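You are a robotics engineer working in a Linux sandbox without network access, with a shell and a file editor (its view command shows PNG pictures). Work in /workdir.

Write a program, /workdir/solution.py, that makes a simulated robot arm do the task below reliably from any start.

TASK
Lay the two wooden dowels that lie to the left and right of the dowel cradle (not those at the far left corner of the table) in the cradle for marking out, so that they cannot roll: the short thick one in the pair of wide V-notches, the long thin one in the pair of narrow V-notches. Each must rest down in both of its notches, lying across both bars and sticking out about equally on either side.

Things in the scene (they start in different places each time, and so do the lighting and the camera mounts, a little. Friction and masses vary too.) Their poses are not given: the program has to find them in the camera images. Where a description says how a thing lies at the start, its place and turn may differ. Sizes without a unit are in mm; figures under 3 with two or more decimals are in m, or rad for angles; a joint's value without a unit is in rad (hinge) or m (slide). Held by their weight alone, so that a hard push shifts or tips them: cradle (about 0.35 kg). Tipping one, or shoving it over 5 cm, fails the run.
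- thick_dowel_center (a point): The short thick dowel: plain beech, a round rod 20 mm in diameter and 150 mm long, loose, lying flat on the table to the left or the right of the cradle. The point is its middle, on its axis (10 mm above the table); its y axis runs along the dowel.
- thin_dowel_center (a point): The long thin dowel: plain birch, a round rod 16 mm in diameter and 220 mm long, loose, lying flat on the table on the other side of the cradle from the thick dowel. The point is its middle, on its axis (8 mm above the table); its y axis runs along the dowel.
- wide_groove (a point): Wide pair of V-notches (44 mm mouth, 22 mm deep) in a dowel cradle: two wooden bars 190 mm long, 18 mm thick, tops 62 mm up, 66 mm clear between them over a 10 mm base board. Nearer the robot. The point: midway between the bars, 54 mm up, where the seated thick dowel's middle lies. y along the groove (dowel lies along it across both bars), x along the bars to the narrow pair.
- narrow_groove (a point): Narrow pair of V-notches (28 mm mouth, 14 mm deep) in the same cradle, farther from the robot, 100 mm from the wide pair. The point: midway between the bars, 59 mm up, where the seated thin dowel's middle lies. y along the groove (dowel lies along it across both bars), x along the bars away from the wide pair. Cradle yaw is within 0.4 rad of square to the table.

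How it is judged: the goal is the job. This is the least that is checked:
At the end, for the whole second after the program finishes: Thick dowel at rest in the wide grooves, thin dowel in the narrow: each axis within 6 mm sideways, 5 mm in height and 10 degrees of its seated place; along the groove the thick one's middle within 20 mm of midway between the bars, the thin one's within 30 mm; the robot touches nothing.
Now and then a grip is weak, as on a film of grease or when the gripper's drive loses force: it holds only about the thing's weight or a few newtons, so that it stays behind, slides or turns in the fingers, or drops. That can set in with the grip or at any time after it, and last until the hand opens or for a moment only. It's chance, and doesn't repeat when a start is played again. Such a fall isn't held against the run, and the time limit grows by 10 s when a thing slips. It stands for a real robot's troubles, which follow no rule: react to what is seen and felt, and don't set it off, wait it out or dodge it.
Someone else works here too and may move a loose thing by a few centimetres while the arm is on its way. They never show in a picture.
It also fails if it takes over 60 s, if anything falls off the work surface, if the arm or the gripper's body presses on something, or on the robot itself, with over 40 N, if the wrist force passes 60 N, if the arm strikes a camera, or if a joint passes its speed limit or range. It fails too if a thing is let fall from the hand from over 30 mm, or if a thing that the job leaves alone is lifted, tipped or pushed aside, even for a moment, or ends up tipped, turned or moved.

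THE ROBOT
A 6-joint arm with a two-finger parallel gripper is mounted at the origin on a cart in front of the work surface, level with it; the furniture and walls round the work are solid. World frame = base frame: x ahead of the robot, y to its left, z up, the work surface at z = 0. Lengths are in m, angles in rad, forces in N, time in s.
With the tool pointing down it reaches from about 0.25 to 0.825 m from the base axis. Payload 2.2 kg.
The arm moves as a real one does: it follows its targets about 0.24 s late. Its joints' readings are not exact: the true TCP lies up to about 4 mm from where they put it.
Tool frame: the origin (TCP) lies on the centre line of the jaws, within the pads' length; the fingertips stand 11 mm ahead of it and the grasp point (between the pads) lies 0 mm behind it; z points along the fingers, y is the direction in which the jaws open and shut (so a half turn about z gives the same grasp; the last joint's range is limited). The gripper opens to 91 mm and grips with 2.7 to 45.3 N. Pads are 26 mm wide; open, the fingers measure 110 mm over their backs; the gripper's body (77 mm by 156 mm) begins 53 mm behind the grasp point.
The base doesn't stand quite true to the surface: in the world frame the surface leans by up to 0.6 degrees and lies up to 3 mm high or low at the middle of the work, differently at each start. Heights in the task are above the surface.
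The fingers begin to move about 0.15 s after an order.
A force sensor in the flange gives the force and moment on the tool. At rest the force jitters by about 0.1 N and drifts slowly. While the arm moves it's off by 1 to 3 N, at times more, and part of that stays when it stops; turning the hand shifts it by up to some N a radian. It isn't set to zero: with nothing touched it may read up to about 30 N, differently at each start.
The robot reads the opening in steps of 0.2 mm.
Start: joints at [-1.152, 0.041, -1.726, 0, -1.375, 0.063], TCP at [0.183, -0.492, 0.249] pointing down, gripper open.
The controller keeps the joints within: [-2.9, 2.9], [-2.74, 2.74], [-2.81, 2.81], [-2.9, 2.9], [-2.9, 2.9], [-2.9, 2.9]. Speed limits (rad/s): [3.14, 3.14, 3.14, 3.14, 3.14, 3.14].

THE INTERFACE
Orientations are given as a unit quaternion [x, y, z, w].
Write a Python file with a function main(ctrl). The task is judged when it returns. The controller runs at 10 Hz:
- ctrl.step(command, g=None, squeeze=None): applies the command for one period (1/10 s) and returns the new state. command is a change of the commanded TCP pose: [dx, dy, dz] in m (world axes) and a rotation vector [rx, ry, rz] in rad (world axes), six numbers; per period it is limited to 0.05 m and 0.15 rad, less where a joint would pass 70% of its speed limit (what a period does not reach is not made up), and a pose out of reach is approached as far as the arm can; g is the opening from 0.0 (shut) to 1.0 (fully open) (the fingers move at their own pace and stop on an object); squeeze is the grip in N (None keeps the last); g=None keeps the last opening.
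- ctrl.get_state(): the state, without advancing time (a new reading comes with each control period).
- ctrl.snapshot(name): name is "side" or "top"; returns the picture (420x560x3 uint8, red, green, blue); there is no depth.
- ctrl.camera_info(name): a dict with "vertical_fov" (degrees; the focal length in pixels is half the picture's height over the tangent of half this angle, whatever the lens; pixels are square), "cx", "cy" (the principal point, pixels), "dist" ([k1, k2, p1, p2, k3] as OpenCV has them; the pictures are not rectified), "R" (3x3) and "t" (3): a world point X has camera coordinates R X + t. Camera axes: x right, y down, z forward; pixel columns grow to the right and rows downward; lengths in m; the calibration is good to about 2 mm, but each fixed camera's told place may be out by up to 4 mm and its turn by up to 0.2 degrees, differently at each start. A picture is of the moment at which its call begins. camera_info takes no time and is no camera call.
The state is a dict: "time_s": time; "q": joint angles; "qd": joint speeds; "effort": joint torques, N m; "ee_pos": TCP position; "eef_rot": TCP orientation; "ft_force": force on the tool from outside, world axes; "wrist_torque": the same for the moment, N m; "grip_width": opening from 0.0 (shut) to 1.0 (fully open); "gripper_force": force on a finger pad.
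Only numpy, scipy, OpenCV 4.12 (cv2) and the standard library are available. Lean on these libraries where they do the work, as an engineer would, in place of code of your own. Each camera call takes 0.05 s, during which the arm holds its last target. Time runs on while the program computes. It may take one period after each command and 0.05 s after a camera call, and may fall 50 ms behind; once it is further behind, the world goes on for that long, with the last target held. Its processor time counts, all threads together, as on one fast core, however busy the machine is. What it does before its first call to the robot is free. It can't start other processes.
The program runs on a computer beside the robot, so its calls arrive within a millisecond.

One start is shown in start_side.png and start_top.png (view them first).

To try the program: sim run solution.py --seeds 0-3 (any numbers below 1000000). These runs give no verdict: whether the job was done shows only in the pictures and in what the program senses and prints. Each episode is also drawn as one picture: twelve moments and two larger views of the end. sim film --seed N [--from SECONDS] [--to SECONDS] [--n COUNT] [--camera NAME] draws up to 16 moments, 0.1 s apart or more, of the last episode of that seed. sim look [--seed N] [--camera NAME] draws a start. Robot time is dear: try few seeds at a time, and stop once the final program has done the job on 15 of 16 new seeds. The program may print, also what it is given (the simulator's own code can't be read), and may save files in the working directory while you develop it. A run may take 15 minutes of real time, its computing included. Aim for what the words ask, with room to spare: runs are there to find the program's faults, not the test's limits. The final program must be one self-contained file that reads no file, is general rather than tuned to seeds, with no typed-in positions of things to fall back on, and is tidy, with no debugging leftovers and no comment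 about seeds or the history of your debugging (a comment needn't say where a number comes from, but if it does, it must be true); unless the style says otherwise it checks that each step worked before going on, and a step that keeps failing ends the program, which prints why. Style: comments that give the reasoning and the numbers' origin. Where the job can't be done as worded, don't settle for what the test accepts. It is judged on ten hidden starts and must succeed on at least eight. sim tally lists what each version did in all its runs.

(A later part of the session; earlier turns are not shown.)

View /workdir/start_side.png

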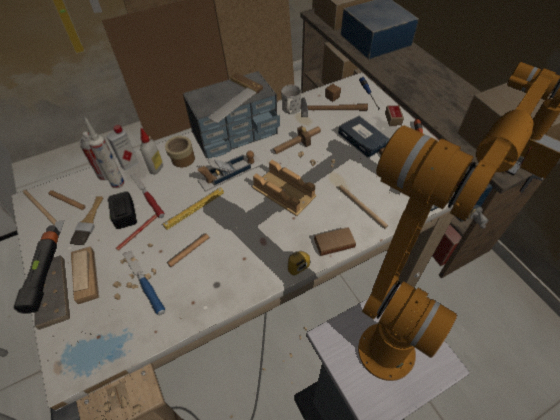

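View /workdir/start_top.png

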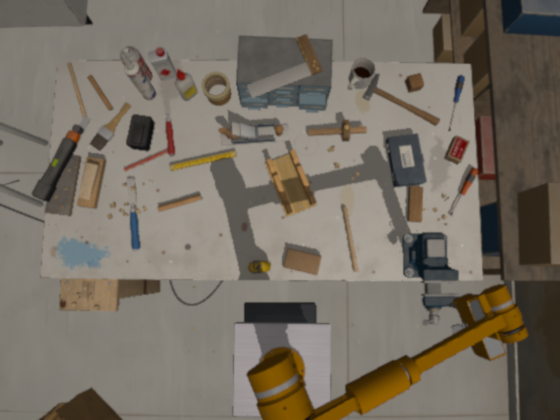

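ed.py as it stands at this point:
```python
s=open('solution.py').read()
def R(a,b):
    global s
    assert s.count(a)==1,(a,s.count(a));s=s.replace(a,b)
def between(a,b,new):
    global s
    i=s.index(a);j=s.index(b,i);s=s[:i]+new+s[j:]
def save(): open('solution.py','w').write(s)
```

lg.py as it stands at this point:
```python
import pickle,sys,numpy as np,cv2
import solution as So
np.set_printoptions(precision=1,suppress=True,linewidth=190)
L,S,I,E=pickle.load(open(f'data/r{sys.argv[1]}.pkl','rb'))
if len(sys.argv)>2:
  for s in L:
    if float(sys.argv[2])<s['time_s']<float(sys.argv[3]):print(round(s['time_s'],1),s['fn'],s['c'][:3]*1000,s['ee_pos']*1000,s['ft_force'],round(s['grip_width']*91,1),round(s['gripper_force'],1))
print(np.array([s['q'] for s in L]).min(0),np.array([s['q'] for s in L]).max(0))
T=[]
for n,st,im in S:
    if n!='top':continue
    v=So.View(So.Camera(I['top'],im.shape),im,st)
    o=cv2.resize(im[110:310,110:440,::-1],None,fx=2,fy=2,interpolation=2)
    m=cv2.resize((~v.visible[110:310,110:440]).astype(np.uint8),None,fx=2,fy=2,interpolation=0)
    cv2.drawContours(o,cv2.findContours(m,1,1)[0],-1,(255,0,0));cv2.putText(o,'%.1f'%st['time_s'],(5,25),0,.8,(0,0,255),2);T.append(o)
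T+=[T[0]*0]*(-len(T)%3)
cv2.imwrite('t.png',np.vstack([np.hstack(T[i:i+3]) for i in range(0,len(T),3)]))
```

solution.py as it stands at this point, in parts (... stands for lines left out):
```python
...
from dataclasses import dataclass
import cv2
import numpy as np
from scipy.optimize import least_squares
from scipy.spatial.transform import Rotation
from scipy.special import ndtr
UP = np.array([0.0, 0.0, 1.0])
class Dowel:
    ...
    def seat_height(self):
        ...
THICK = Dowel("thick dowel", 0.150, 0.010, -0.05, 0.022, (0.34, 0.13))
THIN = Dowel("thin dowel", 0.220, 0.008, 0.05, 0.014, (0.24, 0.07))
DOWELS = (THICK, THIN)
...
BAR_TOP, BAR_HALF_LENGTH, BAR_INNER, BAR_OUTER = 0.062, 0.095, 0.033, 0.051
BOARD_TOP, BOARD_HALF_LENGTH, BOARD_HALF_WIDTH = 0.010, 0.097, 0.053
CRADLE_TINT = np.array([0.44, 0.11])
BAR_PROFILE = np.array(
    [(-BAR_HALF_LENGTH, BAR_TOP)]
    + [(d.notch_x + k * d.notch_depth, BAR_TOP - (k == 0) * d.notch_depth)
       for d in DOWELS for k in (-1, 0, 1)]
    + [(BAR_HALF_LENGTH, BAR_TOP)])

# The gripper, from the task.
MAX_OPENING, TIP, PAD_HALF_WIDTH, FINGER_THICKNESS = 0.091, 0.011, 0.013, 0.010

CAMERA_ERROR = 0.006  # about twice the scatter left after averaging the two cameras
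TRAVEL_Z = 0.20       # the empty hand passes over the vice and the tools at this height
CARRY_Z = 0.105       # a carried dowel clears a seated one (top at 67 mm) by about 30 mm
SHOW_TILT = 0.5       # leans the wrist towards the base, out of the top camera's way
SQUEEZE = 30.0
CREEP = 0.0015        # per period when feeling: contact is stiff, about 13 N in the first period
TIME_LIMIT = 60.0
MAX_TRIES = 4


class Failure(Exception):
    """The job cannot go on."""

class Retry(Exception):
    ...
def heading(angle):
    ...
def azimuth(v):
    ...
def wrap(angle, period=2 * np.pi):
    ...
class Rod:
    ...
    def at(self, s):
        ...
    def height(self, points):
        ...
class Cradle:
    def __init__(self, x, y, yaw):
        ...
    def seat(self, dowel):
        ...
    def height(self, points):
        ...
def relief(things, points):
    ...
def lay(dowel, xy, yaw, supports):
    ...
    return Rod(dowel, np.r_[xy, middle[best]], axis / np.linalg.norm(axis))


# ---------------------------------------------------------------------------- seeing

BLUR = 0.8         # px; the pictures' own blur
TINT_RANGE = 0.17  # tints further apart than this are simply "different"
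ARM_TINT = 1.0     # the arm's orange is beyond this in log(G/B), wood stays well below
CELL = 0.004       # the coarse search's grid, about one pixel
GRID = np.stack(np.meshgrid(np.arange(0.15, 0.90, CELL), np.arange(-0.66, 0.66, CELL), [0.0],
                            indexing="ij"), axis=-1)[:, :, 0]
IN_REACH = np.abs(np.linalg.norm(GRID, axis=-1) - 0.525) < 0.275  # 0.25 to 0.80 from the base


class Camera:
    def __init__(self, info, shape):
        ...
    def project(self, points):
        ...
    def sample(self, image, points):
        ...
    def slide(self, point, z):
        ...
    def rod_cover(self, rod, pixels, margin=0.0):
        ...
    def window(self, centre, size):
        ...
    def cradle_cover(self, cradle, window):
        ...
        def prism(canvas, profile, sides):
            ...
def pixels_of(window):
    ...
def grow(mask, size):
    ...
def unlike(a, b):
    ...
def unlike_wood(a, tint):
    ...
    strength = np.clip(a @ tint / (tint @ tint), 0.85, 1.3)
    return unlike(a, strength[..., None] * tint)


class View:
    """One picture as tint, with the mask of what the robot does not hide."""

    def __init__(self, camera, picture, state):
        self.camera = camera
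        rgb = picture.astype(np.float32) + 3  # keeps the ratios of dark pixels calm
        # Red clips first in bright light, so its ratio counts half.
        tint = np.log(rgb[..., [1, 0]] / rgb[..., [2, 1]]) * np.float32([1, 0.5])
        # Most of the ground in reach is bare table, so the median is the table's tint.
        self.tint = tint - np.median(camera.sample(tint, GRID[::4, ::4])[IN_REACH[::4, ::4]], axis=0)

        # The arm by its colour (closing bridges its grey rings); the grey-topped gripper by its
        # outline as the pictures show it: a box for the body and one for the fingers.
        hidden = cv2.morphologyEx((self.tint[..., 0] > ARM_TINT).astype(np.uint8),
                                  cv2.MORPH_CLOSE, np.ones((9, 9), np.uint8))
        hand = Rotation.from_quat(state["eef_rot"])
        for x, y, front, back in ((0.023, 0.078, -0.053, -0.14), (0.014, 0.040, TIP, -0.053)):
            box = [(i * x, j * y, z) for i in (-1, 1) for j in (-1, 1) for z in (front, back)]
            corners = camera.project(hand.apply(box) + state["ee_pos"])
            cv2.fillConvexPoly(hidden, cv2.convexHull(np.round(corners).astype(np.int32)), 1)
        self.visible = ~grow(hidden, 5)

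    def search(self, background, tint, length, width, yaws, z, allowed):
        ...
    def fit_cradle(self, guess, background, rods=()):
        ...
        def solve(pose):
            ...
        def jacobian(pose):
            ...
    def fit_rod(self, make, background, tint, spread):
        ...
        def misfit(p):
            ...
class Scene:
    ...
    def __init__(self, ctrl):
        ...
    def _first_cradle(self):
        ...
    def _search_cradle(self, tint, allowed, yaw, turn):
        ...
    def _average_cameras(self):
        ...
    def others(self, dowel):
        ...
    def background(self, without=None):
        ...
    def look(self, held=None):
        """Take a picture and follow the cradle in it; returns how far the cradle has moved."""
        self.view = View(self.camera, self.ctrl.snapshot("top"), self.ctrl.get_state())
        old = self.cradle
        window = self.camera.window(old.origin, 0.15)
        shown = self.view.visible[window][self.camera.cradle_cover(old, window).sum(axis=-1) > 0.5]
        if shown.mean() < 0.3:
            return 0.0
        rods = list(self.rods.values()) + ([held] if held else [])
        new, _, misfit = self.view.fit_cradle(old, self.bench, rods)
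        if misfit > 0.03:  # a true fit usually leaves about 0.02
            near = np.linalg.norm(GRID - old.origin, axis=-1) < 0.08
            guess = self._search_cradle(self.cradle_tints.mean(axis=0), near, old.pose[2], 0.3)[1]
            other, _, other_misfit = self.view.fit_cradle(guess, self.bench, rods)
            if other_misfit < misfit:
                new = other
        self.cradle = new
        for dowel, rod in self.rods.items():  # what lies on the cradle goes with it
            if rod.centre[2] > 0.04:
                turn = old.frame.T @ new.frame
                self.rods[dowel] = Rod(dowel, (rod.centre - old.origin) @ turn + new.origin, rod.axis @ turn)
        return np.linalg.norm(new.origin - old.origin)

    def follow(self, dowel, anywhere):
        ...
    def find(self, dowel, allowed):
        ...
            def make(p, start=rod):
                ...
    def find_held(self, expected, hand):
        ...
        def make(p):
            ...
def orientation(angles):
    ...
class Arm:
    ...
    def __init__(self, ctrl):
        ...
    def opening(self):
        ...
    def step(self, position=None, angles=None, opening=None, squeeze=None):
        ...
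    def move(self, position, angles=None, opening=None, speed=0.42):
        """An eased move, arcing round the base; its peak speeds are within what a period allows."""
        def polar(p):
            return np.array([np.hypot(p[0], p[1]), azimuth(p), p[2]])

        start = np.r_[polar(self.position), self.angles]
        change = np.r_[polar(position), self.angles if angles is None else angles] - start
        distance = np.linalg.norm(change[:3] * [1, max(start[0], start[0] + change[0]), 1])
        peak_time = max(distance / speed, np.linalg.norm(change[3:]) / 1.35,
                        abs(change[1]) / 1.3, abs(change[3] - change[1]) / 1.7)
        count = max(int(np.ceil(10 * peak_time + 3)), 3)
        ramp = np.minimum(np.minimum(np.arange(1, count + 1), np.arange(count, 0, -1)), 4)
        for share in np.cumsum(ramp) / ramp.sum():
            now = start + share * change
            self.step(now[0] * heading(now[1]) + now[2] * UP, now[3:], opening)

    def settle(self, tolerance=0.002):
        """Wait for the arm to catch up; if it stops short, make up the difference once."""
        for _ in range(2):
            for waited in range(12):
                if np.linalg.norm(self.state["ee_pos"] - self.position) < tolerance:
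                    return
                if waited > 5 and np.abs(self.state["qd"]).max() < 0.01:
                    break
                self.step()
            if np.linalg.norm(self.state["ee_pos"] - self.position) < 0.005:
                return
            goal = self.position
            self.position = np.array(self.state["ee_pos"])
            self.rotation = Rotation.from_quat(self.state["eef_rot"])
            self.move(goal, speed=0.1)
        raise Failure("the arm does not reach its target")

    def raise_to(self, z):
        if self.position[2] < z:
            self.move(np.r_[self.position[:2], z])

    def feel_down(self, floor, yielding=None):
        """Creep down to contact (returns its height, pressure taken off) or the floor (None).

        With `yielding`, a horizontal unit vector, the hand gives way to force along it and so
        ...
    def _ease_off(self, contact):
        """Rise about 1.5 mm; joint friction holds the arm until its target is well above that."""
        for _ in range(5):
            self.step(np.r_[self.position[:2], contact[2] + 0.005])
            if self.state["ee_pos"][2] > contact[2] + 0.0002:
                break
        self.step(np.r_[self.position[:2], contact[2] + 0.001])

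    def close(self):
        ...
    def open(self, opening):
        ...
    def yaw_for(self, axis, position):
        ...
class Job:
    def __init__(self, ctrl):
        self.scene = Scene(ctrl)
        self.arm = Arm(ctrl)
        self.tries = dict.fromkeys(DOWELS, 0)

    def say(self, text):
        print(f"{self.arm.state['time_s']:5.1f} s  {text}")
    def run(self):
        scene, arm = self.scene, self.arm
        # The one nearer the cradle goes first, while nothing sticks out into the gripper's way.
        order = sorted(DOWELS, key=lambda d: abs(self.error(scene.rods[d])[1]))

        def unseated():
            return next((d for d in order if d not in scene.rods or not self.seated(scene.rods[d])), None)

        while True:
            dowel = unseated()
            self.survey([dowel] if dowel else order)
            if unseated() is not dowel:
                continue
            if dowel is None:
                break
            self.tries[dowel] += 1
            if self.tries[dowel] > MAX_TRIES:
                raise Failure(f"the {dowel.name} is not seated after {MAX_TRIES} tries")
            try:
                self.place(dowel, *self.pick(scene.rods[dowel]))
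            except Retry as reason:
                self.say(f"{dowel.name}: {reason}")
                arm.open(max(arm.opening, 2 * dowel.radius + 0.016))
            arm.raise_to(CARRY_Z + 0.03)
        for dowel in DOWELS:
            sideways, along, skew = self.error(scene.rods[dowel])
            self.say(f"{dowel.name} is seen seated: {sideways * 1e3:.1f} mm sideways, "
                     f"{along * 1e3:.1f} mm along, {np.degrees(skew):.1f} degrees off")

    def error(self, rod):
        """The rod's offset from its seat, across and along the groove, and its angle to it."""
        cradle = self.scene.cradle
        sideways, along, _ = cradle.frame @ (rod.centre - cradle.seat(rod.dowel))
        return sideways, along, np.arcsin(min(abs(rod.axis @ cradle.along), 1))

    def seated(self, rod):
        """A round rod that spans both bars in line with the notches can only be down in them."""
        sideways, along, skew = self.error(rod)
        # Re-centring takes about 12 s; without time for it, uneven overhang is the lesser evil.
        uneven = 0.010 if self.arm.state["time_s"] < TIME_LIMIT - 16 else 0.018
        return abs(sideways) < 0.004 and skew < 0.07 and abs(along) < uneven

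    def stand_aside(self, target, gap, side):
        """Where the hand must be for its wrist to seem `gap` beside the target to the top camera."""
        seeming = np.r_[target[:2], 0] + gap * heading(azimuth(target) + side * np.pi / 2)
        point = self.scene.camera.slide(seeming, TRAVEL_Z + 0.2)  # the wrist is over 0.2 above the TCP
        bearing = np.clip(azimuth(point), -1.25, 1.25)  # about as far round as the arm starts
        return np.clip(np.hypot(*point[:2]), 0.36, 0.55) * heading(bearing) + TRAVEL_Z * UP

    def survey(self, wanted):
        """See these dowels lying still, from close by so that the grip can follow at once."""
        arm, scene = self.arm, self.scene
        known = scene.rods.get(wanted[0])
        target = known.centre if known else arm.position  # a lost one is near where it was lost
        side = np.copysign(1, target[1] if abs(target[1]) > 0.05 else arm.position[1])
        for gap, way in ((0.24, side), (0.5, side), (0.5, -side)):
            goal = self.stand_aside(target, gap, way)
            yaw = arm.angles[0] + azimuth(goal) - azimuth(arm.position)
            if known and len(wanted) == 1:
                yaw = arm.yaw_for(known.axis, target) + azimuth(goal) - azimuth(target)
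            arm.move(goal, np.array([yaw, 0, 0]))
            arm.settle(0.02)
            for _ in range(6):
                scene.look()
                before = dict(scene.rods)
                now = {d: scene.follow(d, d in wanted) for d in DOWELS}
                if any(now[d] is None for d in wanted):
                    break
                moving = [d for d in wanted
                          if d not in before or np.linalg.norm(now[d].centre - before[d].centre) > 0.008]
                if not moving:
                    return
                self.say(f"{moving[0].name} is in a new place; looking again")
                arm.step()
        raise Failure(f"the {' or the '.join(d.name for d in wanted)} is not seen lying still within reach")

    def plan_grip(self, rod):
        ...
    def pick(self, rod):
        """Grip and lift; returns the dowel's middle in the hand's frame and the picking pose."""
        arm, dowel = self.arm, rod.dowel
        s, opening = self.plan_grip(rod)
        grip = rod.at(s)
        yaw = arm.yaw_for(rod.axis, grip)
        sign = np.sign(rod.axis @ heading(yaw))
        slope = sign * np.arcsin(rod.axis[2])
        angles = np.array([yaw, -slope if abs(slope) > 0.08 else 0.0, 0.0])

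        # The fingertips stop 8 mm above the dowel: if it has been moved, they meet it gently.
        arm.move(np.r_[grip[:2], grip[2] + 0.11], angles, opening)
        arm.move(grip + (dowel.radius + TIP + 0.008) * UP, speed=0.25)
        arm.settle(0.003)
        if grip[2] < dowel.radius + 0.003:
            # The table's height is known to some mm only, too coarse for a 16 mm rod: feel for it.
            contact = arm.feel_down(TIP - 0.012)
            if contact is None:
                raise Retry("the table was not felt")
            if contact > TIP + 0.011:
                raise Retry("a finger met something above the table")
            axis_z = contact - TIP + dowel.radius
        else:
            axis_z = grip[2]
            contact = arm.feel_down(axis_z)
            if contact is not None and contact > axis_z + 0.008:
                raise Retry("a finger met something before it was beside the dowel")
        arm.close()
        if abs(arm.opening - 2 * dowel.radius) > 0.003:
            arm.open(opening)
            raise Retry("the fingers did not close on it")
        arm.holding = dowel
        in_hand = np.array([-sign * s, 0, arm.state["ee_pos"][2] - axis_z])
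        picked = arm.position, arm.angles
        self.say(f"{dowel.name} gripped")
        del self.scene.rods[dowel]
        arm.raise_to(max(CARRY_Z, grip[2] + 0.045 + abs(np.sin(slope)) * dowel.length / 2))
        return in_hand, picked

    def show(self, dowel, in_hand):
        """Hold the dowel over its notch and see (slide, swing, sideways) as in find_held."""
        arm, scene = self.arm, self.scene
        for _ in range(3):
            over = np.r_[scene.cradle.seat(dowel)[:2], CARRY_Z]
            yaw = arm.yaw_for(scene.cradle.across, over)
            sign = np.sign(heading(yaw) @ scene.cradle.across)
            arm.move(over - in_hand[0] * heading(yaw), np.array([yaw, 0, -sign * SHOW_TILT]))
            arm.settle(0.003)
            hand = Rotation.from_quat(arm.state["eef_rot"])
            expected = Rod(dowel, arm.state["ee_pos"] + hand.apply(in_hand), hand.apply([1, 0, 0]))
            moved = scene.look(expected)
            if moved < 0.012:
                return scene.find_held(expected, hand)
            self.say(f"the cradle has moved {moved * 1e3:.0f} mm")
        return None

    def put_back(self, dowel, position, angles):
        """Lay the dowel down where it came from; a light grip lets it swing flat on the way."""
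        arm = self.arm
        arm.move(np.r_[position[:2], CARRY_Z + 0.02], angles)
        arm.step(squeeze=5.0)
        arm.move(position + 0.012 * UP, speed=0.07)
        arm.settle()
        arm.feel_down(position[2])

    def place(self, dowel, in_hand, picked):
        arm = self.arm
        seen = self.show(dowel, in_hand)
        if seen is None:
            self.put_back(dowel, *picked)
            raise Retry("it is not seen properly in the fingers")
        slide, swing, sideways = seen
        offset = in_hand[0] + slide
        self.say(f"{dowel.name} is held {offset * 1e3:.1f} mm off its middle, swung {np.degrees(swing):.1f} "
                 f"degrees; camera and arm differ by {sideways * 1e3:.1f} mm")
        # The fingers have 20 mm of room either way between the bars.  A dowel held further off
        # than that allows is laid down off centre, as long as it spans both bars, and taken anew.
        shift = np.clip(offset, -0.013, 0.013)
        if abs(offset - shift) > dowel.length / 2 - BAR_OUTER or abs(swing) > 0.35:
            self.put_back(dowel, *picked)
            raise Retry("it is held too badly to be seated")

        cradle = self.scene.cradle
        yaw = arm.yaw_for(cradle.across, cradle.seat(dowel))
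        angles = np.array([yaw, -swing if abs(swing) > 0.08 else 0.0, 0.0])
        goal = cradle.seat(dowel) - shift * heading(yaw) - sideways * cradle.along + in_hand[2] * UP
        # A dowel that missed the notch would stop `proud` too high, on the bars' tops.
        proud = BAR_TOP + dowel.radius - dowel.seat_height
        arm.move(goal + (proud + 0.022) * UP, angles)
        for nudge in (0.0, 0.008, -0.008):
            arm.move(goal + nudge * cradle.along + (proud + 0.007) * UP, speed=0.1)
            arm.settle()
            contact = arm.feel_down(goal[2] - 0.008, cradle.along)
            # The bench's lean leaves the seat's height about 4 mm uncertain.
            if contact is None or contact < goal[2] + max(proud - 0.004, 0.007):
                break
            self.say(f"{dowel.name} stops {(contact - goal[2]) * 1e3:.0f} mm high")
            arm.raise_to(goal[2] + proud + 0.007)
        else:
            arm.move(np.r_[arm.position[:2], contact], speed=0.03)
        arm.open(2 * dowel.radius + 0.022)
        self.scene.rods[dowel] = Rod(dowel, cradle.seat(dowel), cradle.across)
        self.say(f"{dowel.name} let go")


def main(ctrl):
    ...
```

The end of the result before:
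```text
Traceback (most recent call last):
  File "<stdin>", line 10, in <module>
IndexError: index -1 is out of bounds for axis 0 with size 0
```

```bash
cd /workdir; python3 - <<'E'
import pickle,glob,cv2,numpy as np
np.set_printoptions(precision=2,suppress=True,linewidth=190)
A=[]
for s in range(4,100):
    im=cv2.imread(f'looks/top_{s}.png').astype(np.float32)+3
    c=np.log(im[...,2]/im[...,0]);c-=np.median(c[130:270,150:400])
    m=cv2.morphologyEx(cv2.morphologyEx((c[140:250,210:350]>.25).astype(np.uint8),cv2.MORPH_CLOSE,np.ones((3,3))),cv2.MORPH_OPEN,np.ones((17,17)))>0
    w=c[140:250,210:350][m]
    a=c[330:420,330:470];m=cv2.erode((a>.55).astype(np.uint8),np.ones((7,7)))>0
    if len(w) and m.any():A.append([np.percentile(w,80),np.percentile(w,99),np.percentile(a[m],5),np.median(a[m])])
    else:print(s,len(w))
A=np.array(A);print(np.percentile(A,[0,5,50,95,100],0));print(np.percentile(A[:,1:]/A[:,:1],[0,5,50,95,100],0))
for f,t,p in(('26617_2515',1.8,22.5),('26618_2516',15.6,22.)):
    L=pickle.load(open(f'data/r{f}.pkl','rb'))[0];at=lambda t:min(L,key=lambda s:abs(s['time_s']-t))['ee_pos']
    print(at(t),at(p),np.linalg.norm(at(t)-at(p)))
E
```

```text
[[0.44 0.53 0.95 1.42]
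 [0.52 0.59 1.06 1.69]
 [0.66 0.73 2.99 3.64]
 [0.81 0.98 3.56 3.99]
 [0.83 1.03 3.63 4.07]]
[[1.04 1.59 2.47]
 [1.05 2.01 3.03]
 [1.12 4.25 5.1 ]
 [1.31 5.27 6.37]
 [1.54 6.45 7.22]]
[ 0.41 -0.32  0.24] [ 0.39 -0.24  0.01] 0.2430460991981118
[0.67 0.02 0.15] [0.56 0.19 0.01] 0.24295622042484935
```

```bash
cd /workdir; python3 - <<'E'
import pickle,cv2,numpy as np,solution as So
L,S,I=pickle.load(open('data/explore.pkl','rb'))
s=S[-2];rows=[]
for z in (0.0,0.06,0.09,0.12,0.15):
    g=np.stack(np.meshgrid(np.arange(.5,.1,-.001),np.arange(-.35,-.7,-.001),[z],indexing='ij'),-1)[:,:,0]
    o=[np.clip(So.Camera(I[c],(420,560)).sample(s[c],g)*1.8,0,255).astype(np.uint8)[...,::-1].copy() for c in('top','side')]
    for i in o:
        for k in range(0,400,50):cv2.line(i,(0,k),(350,k),(0,255,255));cv2.line(i,(k,0),(k,400),(0,255,255))
    rows.append(np.vstack(o))
cv2.imwrite('t.png',np.hstack(rows))
E
```

View /workdir/t.png

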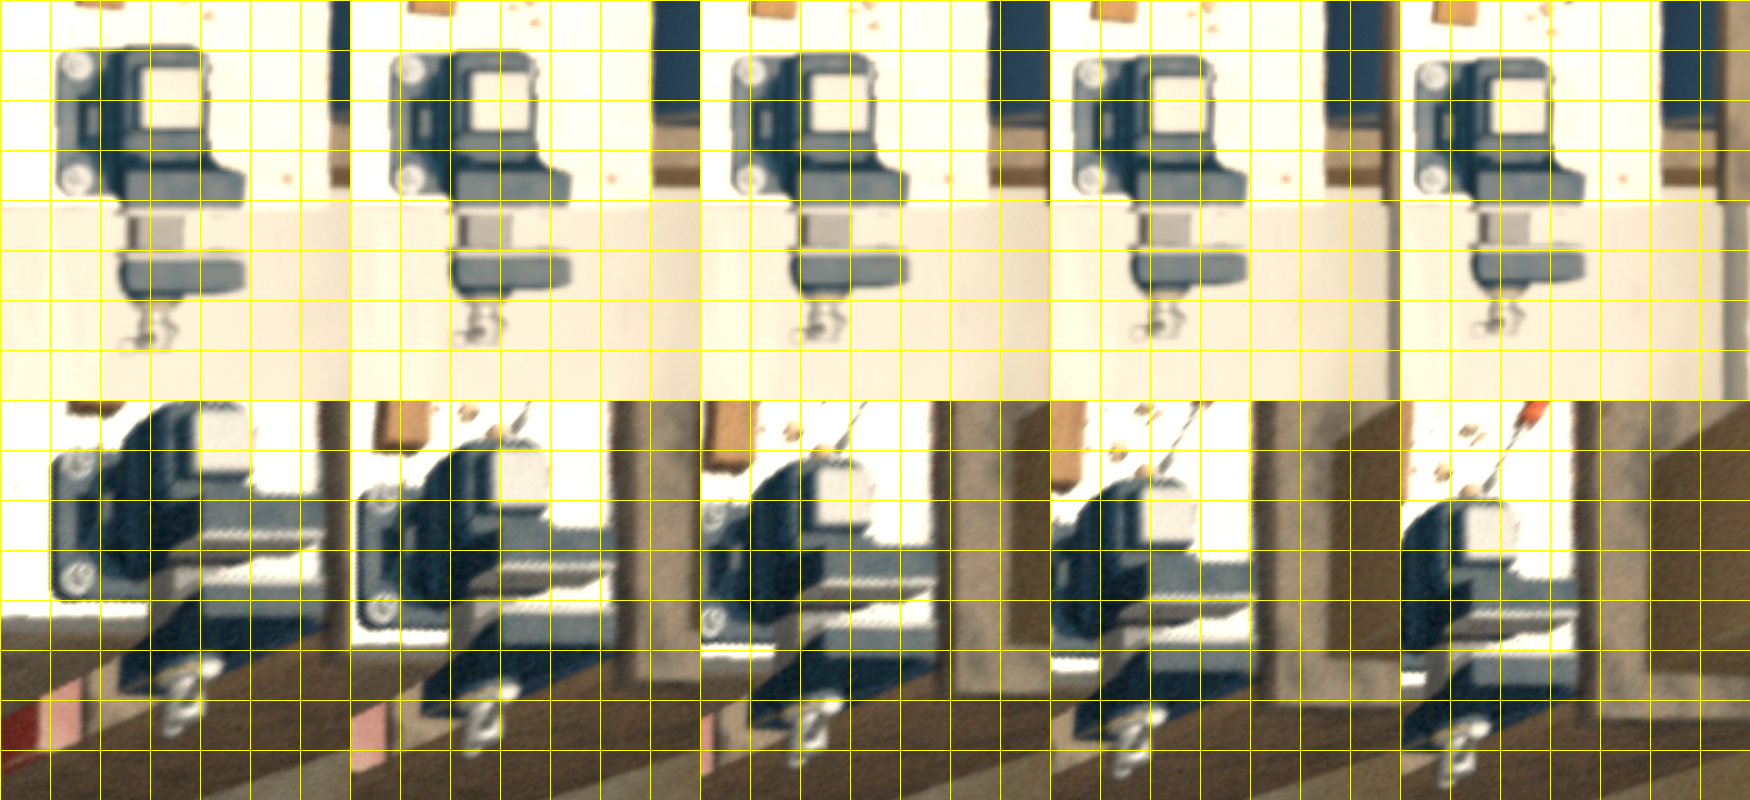

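```bash
cd /workdir; python3 - <<'E'
from ed import *
R("TRAVEL_Z = 0.20       # the empty hand passes over the vice and the tools at this height","TRAVEL_Z = 0.18       # clears the vice, the tallest thing near (0.145, by triangulation)")
R("ARM_TINT = 1.0     # the arm's orange is beyond this in log(G/B), wood stays well below\n","")
R("def __init__(self, camera, picture, state):\n        self.camera = camera\n","def __init__(self, camera, picture, state, bar_tint=1.2 * CRADLE_TINT):\n        self.camera = camera\n")
between("        # The arm by its colour","        hand = Rot","""        # The arm is told by its orange: in log(R/B) over 1.5 times as strong as the cradle's bars
        # (closing bridges its grey rings).  The grey-topped gripper is masked by its outline as
        # the pictures show it: a box for the body and one for the fingers.
        orange = self.tint @ [1, 2] > max(1.5 * bar_tint @ [1, 2], 0.9)
        hidden = cv2.morphologyEx(orange.astype(np.uint8), cv2.MORPH_CLOSE, np.ones((9, 9), np.uint8))
""")
R("(0.023, 0.078","(0.025, 0.078")
R('self.ctrl.snapshot("top"), self.ctrl.get_state())\n        old','self.ctrl.snapshot("top"), self.ctrl.get_state(),\n                         self.cradle_tints[1])\n        old')
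R("        self.cradle = new\n","""        moved = np.linalg.norm(new.origin - old.origin)
        if shown.mean() < 0.8 and moved < 0.005:  # the earlier, fuller view is the better one
            return 0.0
        self.cradle = new
""")
R("        return np.linalg.norm(new.origin - old.origin)\n","        return moved\n")
between("    def stand_aside","            arm.settle(0.02)",'''    def stand_aside(self, target, gap, side, lean, axis):
        """Move so that, to the top camera, the wrist seems `gap` to one side of the target.

        With some lean the fingers stay nearer the target; they get ready to grip along `axis`.
        """
        arm = self.arm
        seeming = np.r_[target[:2], 0] + gap * heading(azimuth(target) + side * np.pi / 2)
        point = self.scene.camera.slide(seeming, TRAVEL_Z + WRIST)
        bearing = np.clip(azimuth(point), -1.25, 1.25)  # about as far round as the arm starts
        wrist = np.clip(np.hypot(*point[:2]), 0.36, 0.58) * heading(bearing)
        away = azimuth(wrist - target)
        goal = wrist - WRIST * np.sin(lean) * heading(away) + TRAVEL_Z * UP
        if axis is None:
            yaw = arm.angles[0] + azimuth(goal) - azimuth(arm.position)
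        else:
            yaw = arm.yaw_for(axis, goal)
        arm.move(goal, np.array([yaw, lean * np.cos(away - yaw), -lean * np.sin(away - yaw)]))

    def survey(self, wanted):
        """See these dowels lying still.  Someone may move one, so look from as near as possible."""
        arm, scene = self.arm, self.scene
        known = scene.rods.get(wanted[0]) if len(wanted) == 1 else None
        if known:
            target, first = known.centre, (0.25, 0.28)
        else:  # the hand is where it has just laid or lost a dowel
            target, first = arm.position, (0.29, 0.0)
        side = np.copysign(1, target[1] if abs(target[1]) > 0.05 else arm.position[1])
        for gap, lean, way in ((*first, side), (0.5, 0.0, side), (0.5, 0.0, -side)):
            self.stand_aside(target, gap, way, lean, known.axis if known else None)
''')
R("CAMERA_ERROR = ","WRIST = 0.25  # about how far behind the TCP the bulk of the wrist is\n\nCAMERA_ERROR = ")
R("0.013, 0.010\n\nWRIST","0.013, 0.010\nWRIST")
R("arm.move(np.r_[grip[:2], grip[2] + 0.11], angles, opening)\n        arm.move(grip + (dowel.radius + TIP + 0.008) * UP, speed=0.25)","arm.move(np.r_[grip[:2], TRAVEL_Z - 0.01], angles, opening)\n        arm.move(grip + (dowel.radius + TIP + 0.008) * UP, speed=0.28)")
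R("""        arm.move(goal + (proud + 0.022) * UP, angles)
        for nudge in (0.0, 0.008, -0.008):
            arm.move(goal + nudge * cradle.along + (proud + 0.007) * UP, speed=0.1)
""","""        for nudge in (0.0, 0.008, -0.008):
            arm.move(goal + nudge * cradle.along + (proud + 0.006) * UP, angles, speed=0.1)
""")
R("arm.raise_to(goal[2] + proud + 0.007)","arm.raise_to(goal[2] + proud + 0.006)")
R("            arm.raise_to(CARRY_Z + 0.03)","            arm.raise_to(TRAVEL_Z - 0.03)")
save()
E
cat > inj.py <<'E'


# ---- fault injection (development only)
_Arm_step = Arm.step
_count = {}
def _step(self, position=None, angles=None, opening=None, squeeze=None):
    if self.holding:
        k = self.holding.name; _count[k] = _count.get(k, 0) + 1
        for name, n in DROPS:
            if k.startswith(name) and _count[k] == n:
                print('INJECT drop', k, self.state['ee_pos'].round(3)); opening = 0.032
            if k.startswith(name) and _count[k] == n + 3: opening = 0.0
    _Arm_step(self, position, angles, opening, squeeze)
Arm.step = _step
_pick = Job.pick
def _p(self, rod):
    for name, (a, b) in SHIFTS:
        if rod.dowel.name.startswith(name) and self.tries[rod.dowel] == 1:
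            print('INJECT stale pose', name, a, b)
            rod = Rod(rod.dowel, rod.centre + a * rod.axis + b * np.cross(UP, rod.axis), rod.axis)
    return _pick(self, rod)
Job.pick = _p
E
cat > gi.sh <<'E'
(cat solution.py; echo "DROPS=$2; SHIFTS=$3"; cat inj.py tail.py) > dev.py; sim run dev.py --seeds $1
E
sh gi.sh 104-105 "[('thick',24)]" "[('thin',(0.03,0.0))]"; sh gi.sh 106-107 "[('thin',12)]" "[('thick',(0.01,0.028))]"
```

```text
seed 104: ran (46.08 s, 3.12 s of it while the program computed)
  peaks (forces smoothed over 0.04 s; joint_speed as a share of its limit): {'wrist_N': 18.73, 'joint_speed': 0.63}
  printed:
      9.2 s  thick dowel gripped
     11.2 s  thick dowel is held 0.8 mm off its middle, swung 3.0 degrees; camera and arm differ by -3.2 mm
    INJECT drop thick dowel [0.522 0.045 0.102]
     12.4 s  thick dowel: it slipped out of the fingers
     14.5 s  thick dowel is in a new place; looking again
    INJECT stale pose thin 0.03 0.0
     22.6 s  thin dowel gripped
     25.4 s  thin dowel is held -32.2 mm off its middle, swung -4.1 degrees; camera and arm differ by -3.5 mm
     29.1 s  thin dowel let go
     30.8 s  thin dowel is in a new place; looking again
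     37.0 s  thin dowel gripped
     38.7 s  thin dowel is held -5.4 mm off its middle, swung -2.0 degrees; camera and arm differ by -4.3 mm
     42.7 s  thin dowel let go
     44.4 s  thick dowel is seen seated: 0.6 mm sideways, -6.5 mm along, 0.3 degrees off
     44.4 s  thin dowel is seen seated: 0.5 mm sideways, 0.4 mm along, 0.2 degrees off
    log 26782_2710 end 44.7
seed 105: ran (47.45 s, 2.85 s of it while the program computed)
  peaks (forces smoothed over 0.04 s; joint_speed as a share of its limit): {'wrist_N': 17.41, 'joint_speed': 0.67}; upsets: ['thick_dowel was moved 29 mm at 16.9 s']
  printed:
    INJECT stale pose thin 0.03 0.0
      9.1 s  thin dowel gripped
     12.1 s  thin dowel is held -33.5 mm off its middle, swung 0.9 degrees; camera and arm differ by 2.6 mm
     15.4 s  thin dowel let go
     17.6 s  thick dowel is in a new place; looking again
     25.3 s  thin dowel gripped
     27.0 s  thin dowel is held 9.5 mm off its middle, swung -0.5 degrees; camera and arm differ by 0.9 mm
     30.8 s  thin dowel let go
     38.9 s  thick dowel gripped
    INJECT drop thick dowel [0.504 0.08  0.108]
     41.9 s  thick dowel: it slipped out of the fingers
     44.0 s  thick dowel is in a new place; looking again
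     45.8 s  thick dowel is seen seated: -1.0 mm sideways, -11.9 mm along, 0.1 degrees off
     45.8 s  thin dowel is seen seated: -0.3 mm sideways, -1.0 mm along, 0.1 degrees off
    log 26787_2711 end 46.0
seed 104 drawn, picture: /workdir/pics/film_17_104.png
seed 105 drawn, picture: /workdir/pics/film_17_105.png
2 run
seed 106: ran (42.79 s, 2.04 s of it while the program computed)
  peaks (forces smoothed over 0.04 s; joint_speed as a share of its limit): {'wrist_N': 19.27, 'joint_speed': 0.53}
  printed:
    INJECT stale pose thick 0.01 0.028
      9.1 s  thick dowel gripped
     12.1 s  thick dowel is held -10.1 mm off its middle, swung -1.2 degrees; camera and arm differ by -0.1 mm
     16.2 s  thick dowel let go
     23.7 s  thin dowel gripped
    INJECT drop thin dowel [ 0.483 -0.192  0.105]
     25.5 s  thin dowel: it slipped out of the fingers
     27.6 s  thin dowel is in a new place; looking again
     33.9 s  thin dowel gripped
     35.9 s  thin dowel is held -0.8 mm off its middle, swung 1.3 degrees; camera and arm differ by 0.1 mm
     39.5 s  thin dowel let go
     41.1 s  thick dowel is seen seated: -0.2 mm sideways, -0.8 mm along, 0.2 degrees off
     41.1 s  thin dowel is seen seated: 0.1 mm sideways, -1.3 mm along, 0.2 degrees off
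    log 26832_2748 end 41.4
seed 107: ran (44.48 s, 2.28 s of it while the program computed)
  peaks (forces smoothed over 0.04 s; joint_speed as a share of its limit): {'wrist_N': 22.67, 'joint_speed': 0.37}
  printed:
    INJECT stale pose thick 0.01 0.028
      5.4 s  thick dowel: a finger met something above the table
     12.1 s  thick dowel gripped
     14.3 s  thick dowel is held 1.6 mm off its middle, swung 0.1 degrees; camera and arm differ by 3.0 mm
     18.3 s  thick dowel let go
     25.9 s  thin dowel gripped
    INJECT drop thin dowel [0.527 0.333 0.108]
     27.7 s  thin dowel: it slipped out of the fingers
     29.8 s  thin dowel is in a new place; looking again
     35.5 s  thin dowel gripped
     37.4 s  thin dowel is held 0.8 mm off its middle, swung -1.1 degrees; camera and arm differ by 2.4 mm
     41.1 s  thin dowel let go
     42.8 s  thick dowel is seen seated: -0.2 mm sideways, -1.5 mm along, 0.0 degrees off
     42.8 s  thin dowel is seen seated: 0.6 mm sideways, 0.3 mm along, 0.3 degrees off
    log 26835_2749 end 43.1
seed 106 drawn, picture: /workdir/pics/film_19_106.png
seed 107 drawn, picture: /workdir/pics/film_19_107.png
2 run
```

```bash
cd /workdir; python3 lg.py 26787_2711; cp t.png a.png; python3 lg.py 26832_2748; python3 -c "
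import cv2,numpy as np
cv2.imwrite('t.png',cv2.resize(np.vstack([cv2.imread('a.png'),cv2.imread('t.png')]),None,fx=.8,fy=.8,interpolation=3))
import pickle
L=pickle.load(open('data/r26787_2711.pkl','rb'))[0];at=lambda t:min(L,key=lambda s:abs(s['time_s']-t))['ee_pos']
print(np.linalg.norm(at(16.9)-at(38.7)),np.linalg.norm(at(17.3)-at(38.7)))"
```

View /workdir/t.png

```text
[-1.2 -0.2 -2.3 -0.3 -1.4 -1.4] [ 1.   0.5 -1.6  0.3 -0.5  2.1]
[-1.2 -0.1 -2.3 -0.3 -1.4  0.1] [ 0.9  0.4 -1.6  0.3 -0.5  2.2]
0.19445342102677854 0.16213132191978122
```

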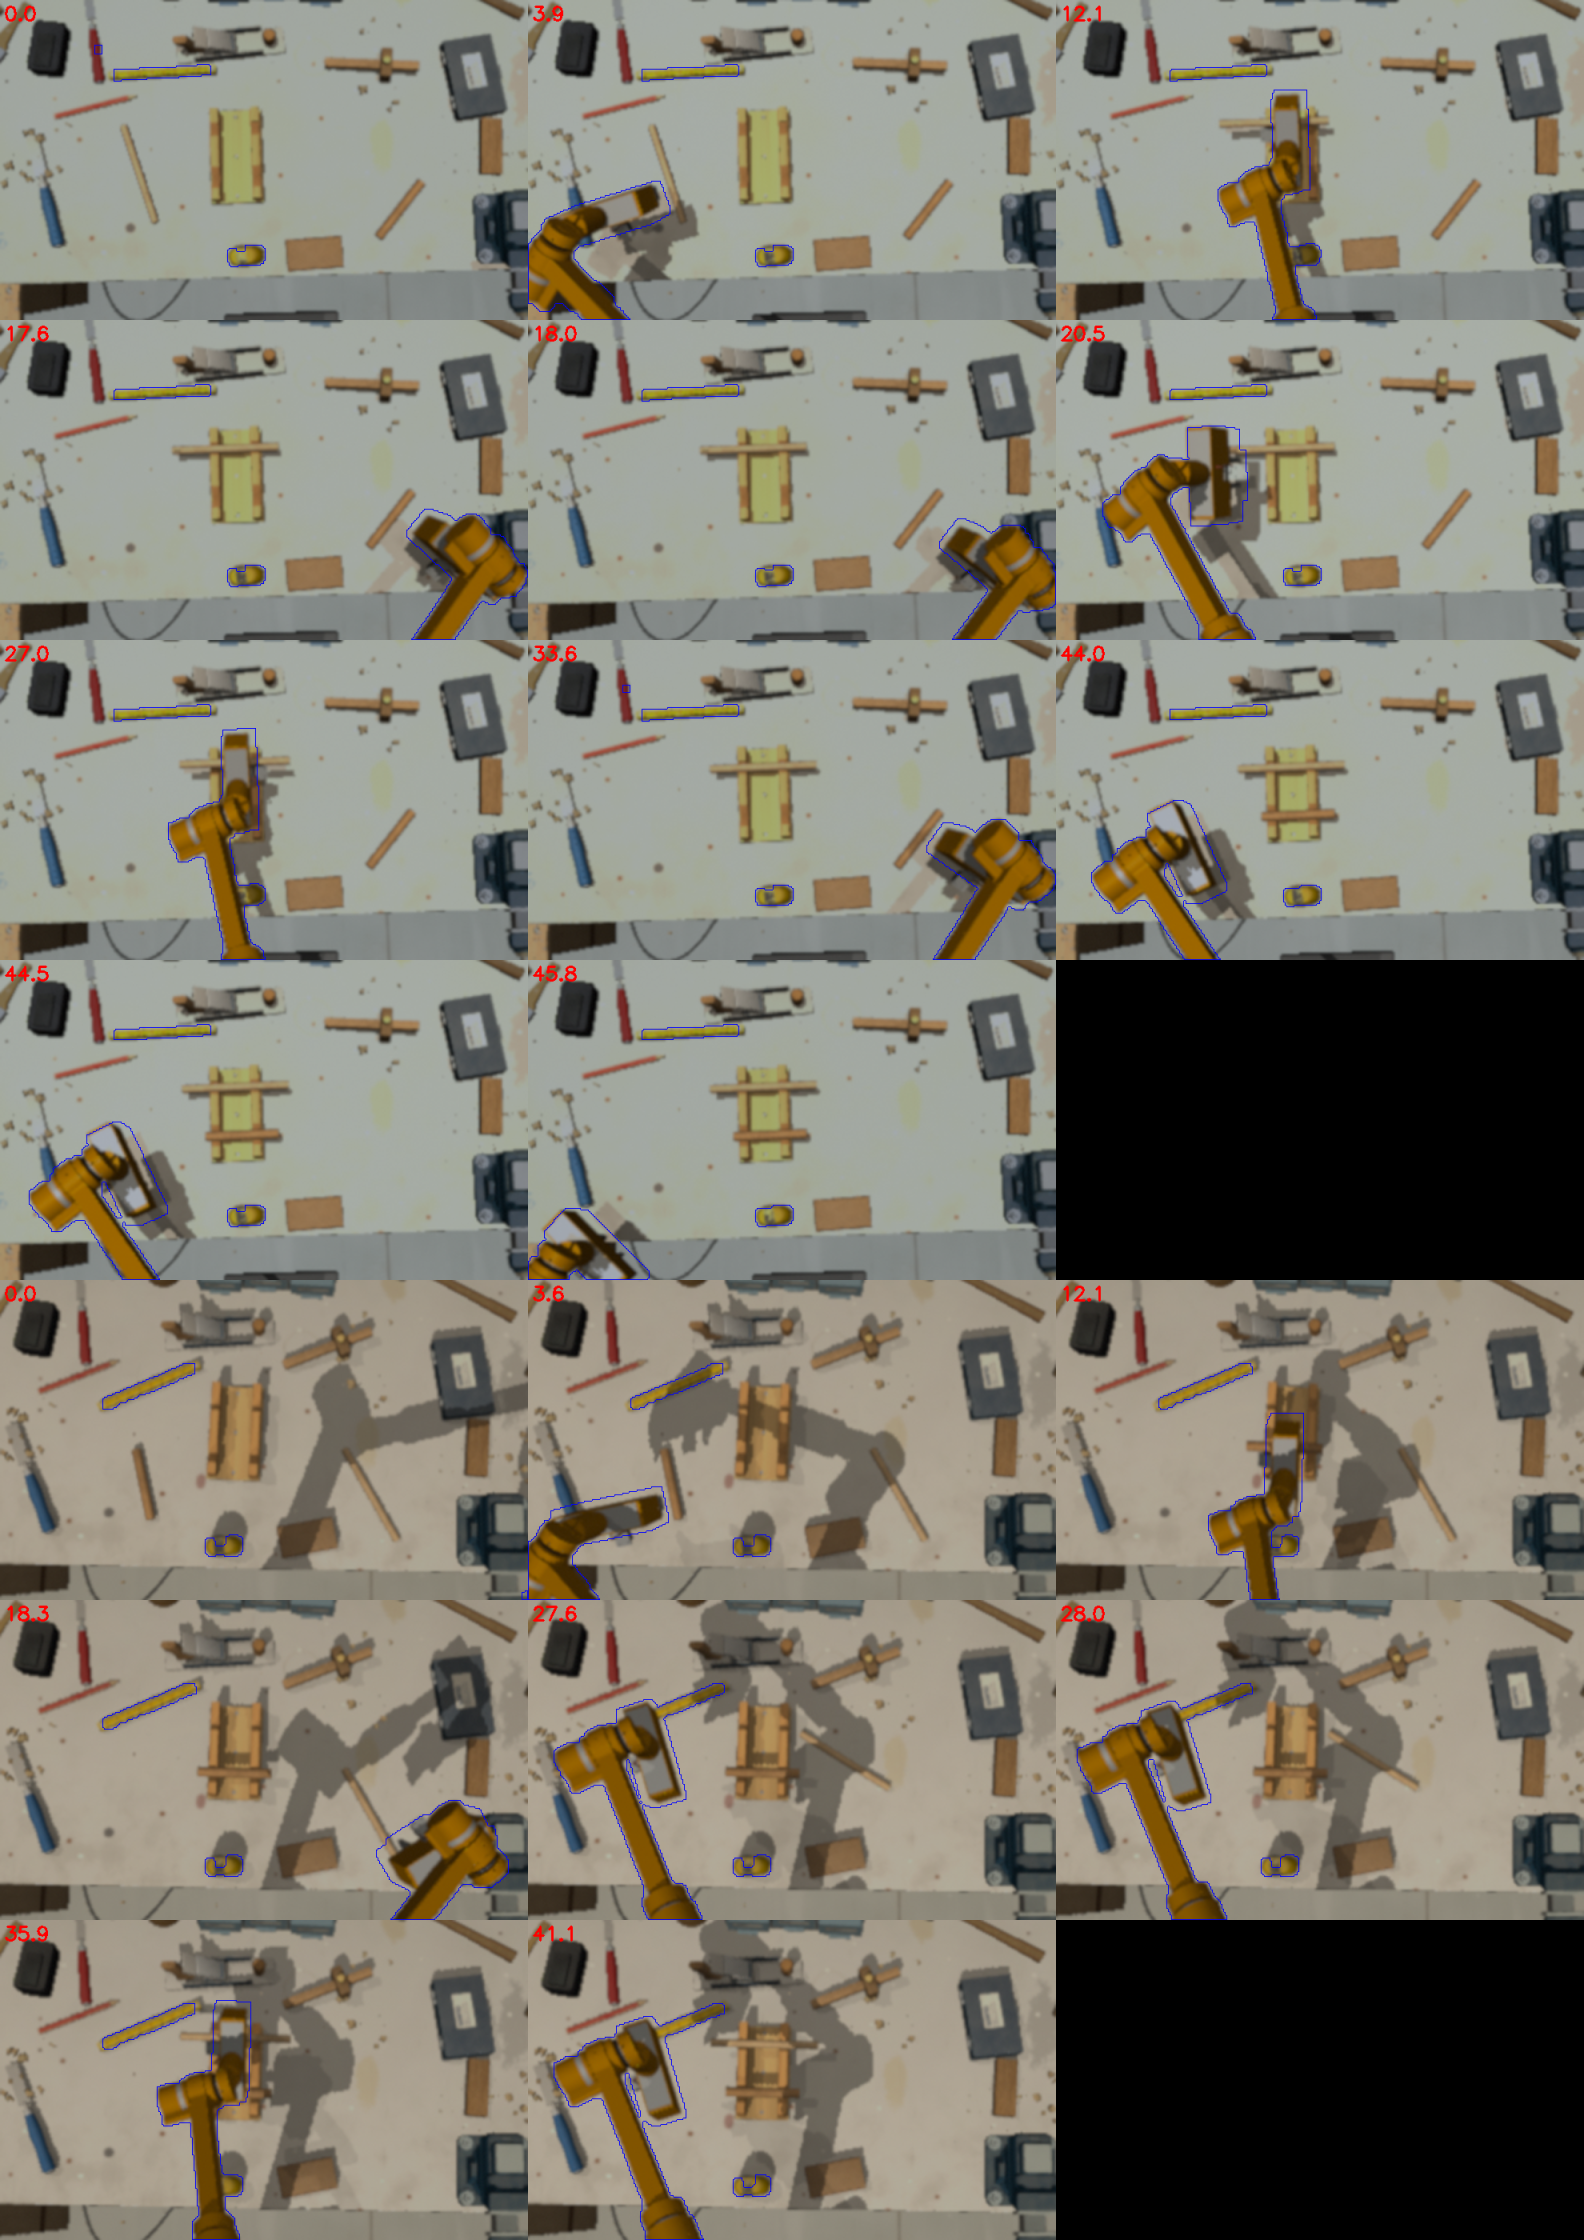

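```bash
cd /workdir; cat > chk.py <<'E'
import pickle,sys,glob,numpy as np
from scipy.spatial.transform import Rotation as Ro
np.set_printoptions(precision=2,suppress=True,linewidth=190)
for f in sorted(glob.glob('data/r*.pkl'))[-int(sys.argv[1]):]:
    L,S,_,_=pickle.load(open(f,'rb'));qd=np.abs([s['qd'] for s in L]);i=np.unravel_index(qd.argmax(),qd.shape)
    p=S[0][1]['ee_pos'].copy();R=Ro.from_quat(S[0][1]['eef_rot']);E=[];mc=0;mr=0;F=[]
    for a,b in zip(L,L[1:]):
        p=p+a['c'][:3];R=Ro.from_rotvec(a['c'][3:])*R;mc=max(mc,np.linalg.norm(a['c'][:3]));mr=max(mr,np.linalg.norm(a['c'][3:]))
        if a['fn'].startswith(('close','open')) and a['fn']!=b['fn']:E.append([np.linalg.norm(p-a['ee_pos'])*1e3,(R*Ro.from_quat(a['eef_rot']).inv()).magnitude()*57])
    print(f,qd.max(0),L[i[0]]['fn'],round(L[i[0]]['time_s'],1),np.max(E,0),round(mc,3),round(mr,3),'q3min',min(s['q'][2] for s in L).round(2))
E
python3 chk.py 8
```

```text
data/r26617_2515.pkl [1.02 0.6  0.72 0.91 0.98 1.64] move/show 11.0 [1.9  0.25] 0.041 0.126 q3min -2.46
data/r26618_2516.pkl [0.79 0.52 0.74 0.81 1.06 1.64] move/show 24.5 [2.17 0.25] 0.04 0.129 q3min -2.04
data/r26619_2514.pkl [0.76 0.57 0.8  0.59 1.18 1.32] move/show 11.3 [2.06 0.25] 0.041 0.125 q3min -2.23
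data/r26622_2513.pkl [0.62 0.55 0.83 0.77 1.12 1.11] move/place 10.2 [1.95 0.19] 0.041 0.131 q3min -2.22
Traceback (most recent call last):
  File "/workdir/chk.py", line 10, in <module>
    print(f,qd.max(0),L[i[0]]['fn'],round(L[i[0]]['time_s'],1),np.max(E,0),round(mc,3),round(mr,3),'q3min',min(s['q'][2] for s in L).round(2))
                                                               ~~~~~~^^^^^
ValueError: zero-size array to reduction operation maximum which has no identity
```

```bash
cd /workdir; sed -i "s/if a\['fn'\].startswith(('close','open')) and a\['fn'\]!=b\['fn'\]:/if not np.abs(a['c']).max()>1e-9 and np.abs(a['qd']).max()<.006 and abs(a['grip_width']-b['grip_width'])>.05:/" chk.py; python3 chk.py 4
```

```text
data/r26782_2710.pkl [0.9  0.58 0.81 0.96 1.07 1.99] _step/move 24.0 [7.43 1.59] 0.041 0.133 q3min -2.27
data/r26787_2711.pkl [0.87 0.59 0.81 0.88 1.14 2.09] _step/move 40.6 [2.08 0.12] 0.04 0.135 q3min -2.33
data/r26832_2748.pkl [0.91 0.62 0.78 0.8  1.1  1.65] _step/move 11.3 [2.45 0.29] 0.041 0.128 q3min -2.29
data/r26835_2749.pkl [0.91 0.69 0.69 0.61 1.04 1.15] _step/move 2.2 [2.46 0.22] 0.04 0.13 q3min -2.41
```

```bash
cd /workdir; python3 - <<'E'
from ed import *
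R("abs(change[3] - change[1]) / 1.7","abs(change[3] - change[1]) / 1.4")
R('''"""An eased move, arcing round the base; its peak speeds are within what a period allows."""''','''"""An eased move, arcing round the base.

        The peak rates stay below a period's limits (0.05 m, 0.15 rad, joints at 2.2 rad/s),
        because what the controller cuts off a command is lost.
        """''')
between("    def settle(self","    def raise_to",'''    def settle(self, tolerance=0.002):
        """Wait for the arm to catch up; if it stops short in free air, make up the rest once."""
        for _ in range(2):
            for waited in range(12):
                if np.linalg.norm(self.state["ee_pos"] - self.position) < tolerance:
                    return
                if waited > 5 and np.abs(self.state["qd"]).max() < 0.01:
                    break
                self.step()
            if np.linalg.norm(self.state["ee_pos"] - self.position) < 0.005:
                return
            if self.position[2] < CARRY_Z - 0.001:
                raise Retry("something is in the hand's way")
            goal = self.position
            self.position = np.array(self.state["ee_pos"])
            self.rotation = Rotation.from_quat(self.state["eef_rot"])
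            self.move(goal, speed=0.1)
        raise Failure("the arm does not reach its target")

''')
R('''"""Rise about 1.5 mm; joint friction holds the arm until its target is well above that."""''','''"""Rise by about 2 mm; the arm comes free only once its target is well above the contact."""''')
between("        # The one nearer the cradle","            self.tries[dowel] += 1",'''        while True:
            dowel = self.next_dowel()
            self.survey([dowel] if dowel else DOWELS)
            if self.next_dowel() is not dowel:  # the look has changed what is to do
                continue
            if dowel is None:
                break
''')
R('''        self.tries = dict.fromkeys(DOWELS, 0)
''','''        self.tries = dict.fromkeys(DOWELS, 0)
        # The one nearer the cradle goes first, while nothing sticks out into the gripper's way.
        self.order = sorted(DOWELS, key=lambda d: abs(self.error(self.scene.rods[d])[1]))
''')
R('''degrees off")

''','''degrees off")
            if abs(along) > EVEN:
                self.say(f"{dowel.name} sticks out unevenly, and no time or try is left to mend that")

    def next_dowel(self):
        """First get both into their notches; then, time permitting, even out their ends."""
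        rods = self.scene.rods
        for dowel in self.order:
            if dowel not in rods or not self.seated(rods[dowel]):
                return dowel
        if self.arm.state["time_s"] < TIME_LIMIT - 16:  # taking one up again needs about 14 s
            for dowel in self.order:
                if abs(self.error(rods[dowel])[1]) > EVEN and self.tries[dowel] < MAX_TRIES:
                    return dowel
        return None

''')
between("        # Re-centring takes","    def stand_aside",'''        # Up to a ninth of its length off centre, it still overhangs both bars.
        return abs(sideways) < 0.004 and skew < 0.07 and abs(along) < rod.dowel.length / 9

''')
R("TIME_LIMIT = 60.0","EVEN = 0.008          # further off centre than this, a seated dowel is taken up again\nTIME_LIMIT = 60.0")
R("arm.move(position + 0.012 * UP, speed=0.07)","arm.move(position + 0.028 * UP, speed=0.07)")
R("self.arm = Arm(ctrl)\n","self.arm = Arm(ctrl)\n")
save()
E
python3 -m pyflakes solution.py 2>/dev/null; sim run solution.py --seeds 200-205
```

```text
seed 200: ran (30.52 s, 1.57 s of it while the program computed)
  peaks (forces smoothed over 0.04 s; joint_speed as a share of its limit): {'wrist_N': 20.25, 'joint_speed': 0.38}
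  printed:
      7.2 s  thin dowel gripped
      9.6 s  thin dowel is held -0.9 mm off its middle, swung 2.4 degrees; camera and arm differ by -0.1 mm
     13.3 s  thin dowel let go
     21.1 s  thick dowel gripped
     23.4 s  thick dowel is held 1.4 mm off its middle, swung 1.1 degrees; camera and arm differ by -1.1 mm
     27.2 s  thick dowel let go
     28.9 s  thick dowel is seen seated: -2.4 mm sideways, -1.1 mm along, 0.8 degrees off
     28.9 s  thin dowel is seen seated: -0.7 mm sideways, -0.5 mm along, 0.3 degrees off
seed 201: ran (32.53 s, 1.58 s of it while the program computed)
  peaks (forces smoothed over 0.04 s; joint_speed as a share of its limit): {'wrist_N': 18.62, 'joint_speed': 0.39}
  printed:
      9.2 s  thick dowel gripped
     11.3 s  thick dowel is held -1.4 mm off its middle, swung -1.1 degrees; camera and arm differ by 1.2 mm
     15.2 s  thick dowel let go
     23.0 s  thin dowel gripped
     25.4 s  thin dowel is held 0.1 mm off its middle, swung -1.3 degrees; camera and arm differ by 1.7 mm
     29.3 s  thin dowel let go
     31.0 s  thick dowel is seen seated: -0.6 mm sideways, 0.2 mm along, 0.1 degrees off
     31.0 s  thin dowel is seen seated: -1.1 mm sideways, 0.3 mm along, 0.0 degrees off
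seed 202: ran (32.31 s, 1.46 s of it while the program computed)
  peaks (forces smoothed over 0.04 s; joint_speed as a share of its limit): {'wrist_N': 16.49, 'joint_speed': 0.44}
  printed:
      8.1 s  thick dowel gripped
     10.6 s  thick dowel is held -1.3 mm off its middle, swung -3.7 degrees; camera and arm differ by 2.1 mm
     14.7 s  thick dowel let go
     22.6 s  thin dowel gripped
     25.1 s  thin dowel is held -2.6 mm off its middle, swung -1.0 degrees; camera and arm differ by 1.9 mm
     29.0 s  thin dowel let go
     30.7 s  thick dowel is seen seated: 0.9 mm sideways, 1.9 mm along, 0.3 degrees off
     30.7 s  thin dowel is seen seated: 0.4 mm sideways, 0.1 mm along, 0.0 degrees off
seed 203: ran (49.18 s, 2.33 s of it while the program computed)
  peaks (forces smoothed over 0.04 s; joint_speed as a share of its limit): {'wrist_N': 19.98, 'joint_speed': 0.34}; upsets: ['thick_dowel was moved 23 mm at 16.1 s']
  printed:
      7.3 s  thin dowel gripped
      9.8 s  thin dowel is held -0.8 mm off its middle, swung -1.6 degrees; camera and arm differ by 1.2 mm
     13.1 s  thin dowel let go
     21.1 s  thick dowel gripped
     23.8 s  thick dowel is held 18.3 mm off its middle, swung -14.1 degrees; camera and arm differ by 4.0 mm
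     26.3 s  thick dowel stops 16 mm high
     28.6 s  thick dowel stops 18 mm high
     31.3 s  thick dowel stops 14 mm high
     32.8 s  thick dowel let go
     34.3 s  thick dowel is in a new place; looking again
     40.8 s  thick dowel gripped
     42.5 s  thick dowel is held -0.4 mm off its middle, swung -5.4 degrees; camera and arm differ by -0.6 mm
     46.0 s  thick dowel let go
     47.6 s  thick dowel is seen seated: 0.2 mm sideways, -0.1 mm along, 0.1 degrees off
     47.6 s  thin dowel is seen seated: 0.6 mm sideways, -0.5 mm along, 0.0 degrees off
seed 204: stopped at 5.08 s: the force at the wrist passed 60 N (5.08 s, 1.26 s of it while the program computed)
  peaks (forces smoothed over 0.04 s; joint_speed as a share of its limit): {'wrist_N': 60.13, 'joint_speed': 0.3}
  printed:
      2.8 s  thin dowel is in a new place; looking again
seed 205: ran (30.67 s, 1.87 s of it while the program computed)
  peaks (forces smoothed over 0.04 s; joint_speed as a share of its limit): {'wrist_N': 19.09, 'joint_speed': 0.34}; upsets: ['thick_dowel was moved 21 mm at 14.7 s']
  printed:
      7.6 s  thin dowel gripped
      9.9 s  thin dowel is held 0.4 mm off its middle, swung -0.6 degrees; camera and arm differ by -0.0 mm
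     13.3 s  thin dowel let go
     15.4 s  thick dowel is in a new place; looking again
     21.3 s  thick dowel gripped
     23.3 s  thick dowel is held 0.2 mm off its middle, swung 1.1 degrees; camera and arm differ by 0.5 mm
     27.4 s  thick dowel let go
     29.1 s  thick dowel is seen seated: 0.6 mm sideways, -0.8 mm along, 0.1 degrees off
     29.1 s  thin dowel is seen seated: 0.7 mm sideways, 0.0 mm along, 0.1 degrees off
seed 200 drawn, picture: /workdir/pics/film_25_200.png
seed 201 drawn, picture: /workdir/pics/film_25_201.png
seed 202 drawn, picture: /workdir/pics/film_25_202.png
seed 203 drawn, picture: /workdir/pics/film_25_203.png
seed 204 drawn, picture: /workdir/pics/film_25_204.png
seed 205 drawn, picture: /workdir/pics/film_25_205.png
6 run
```

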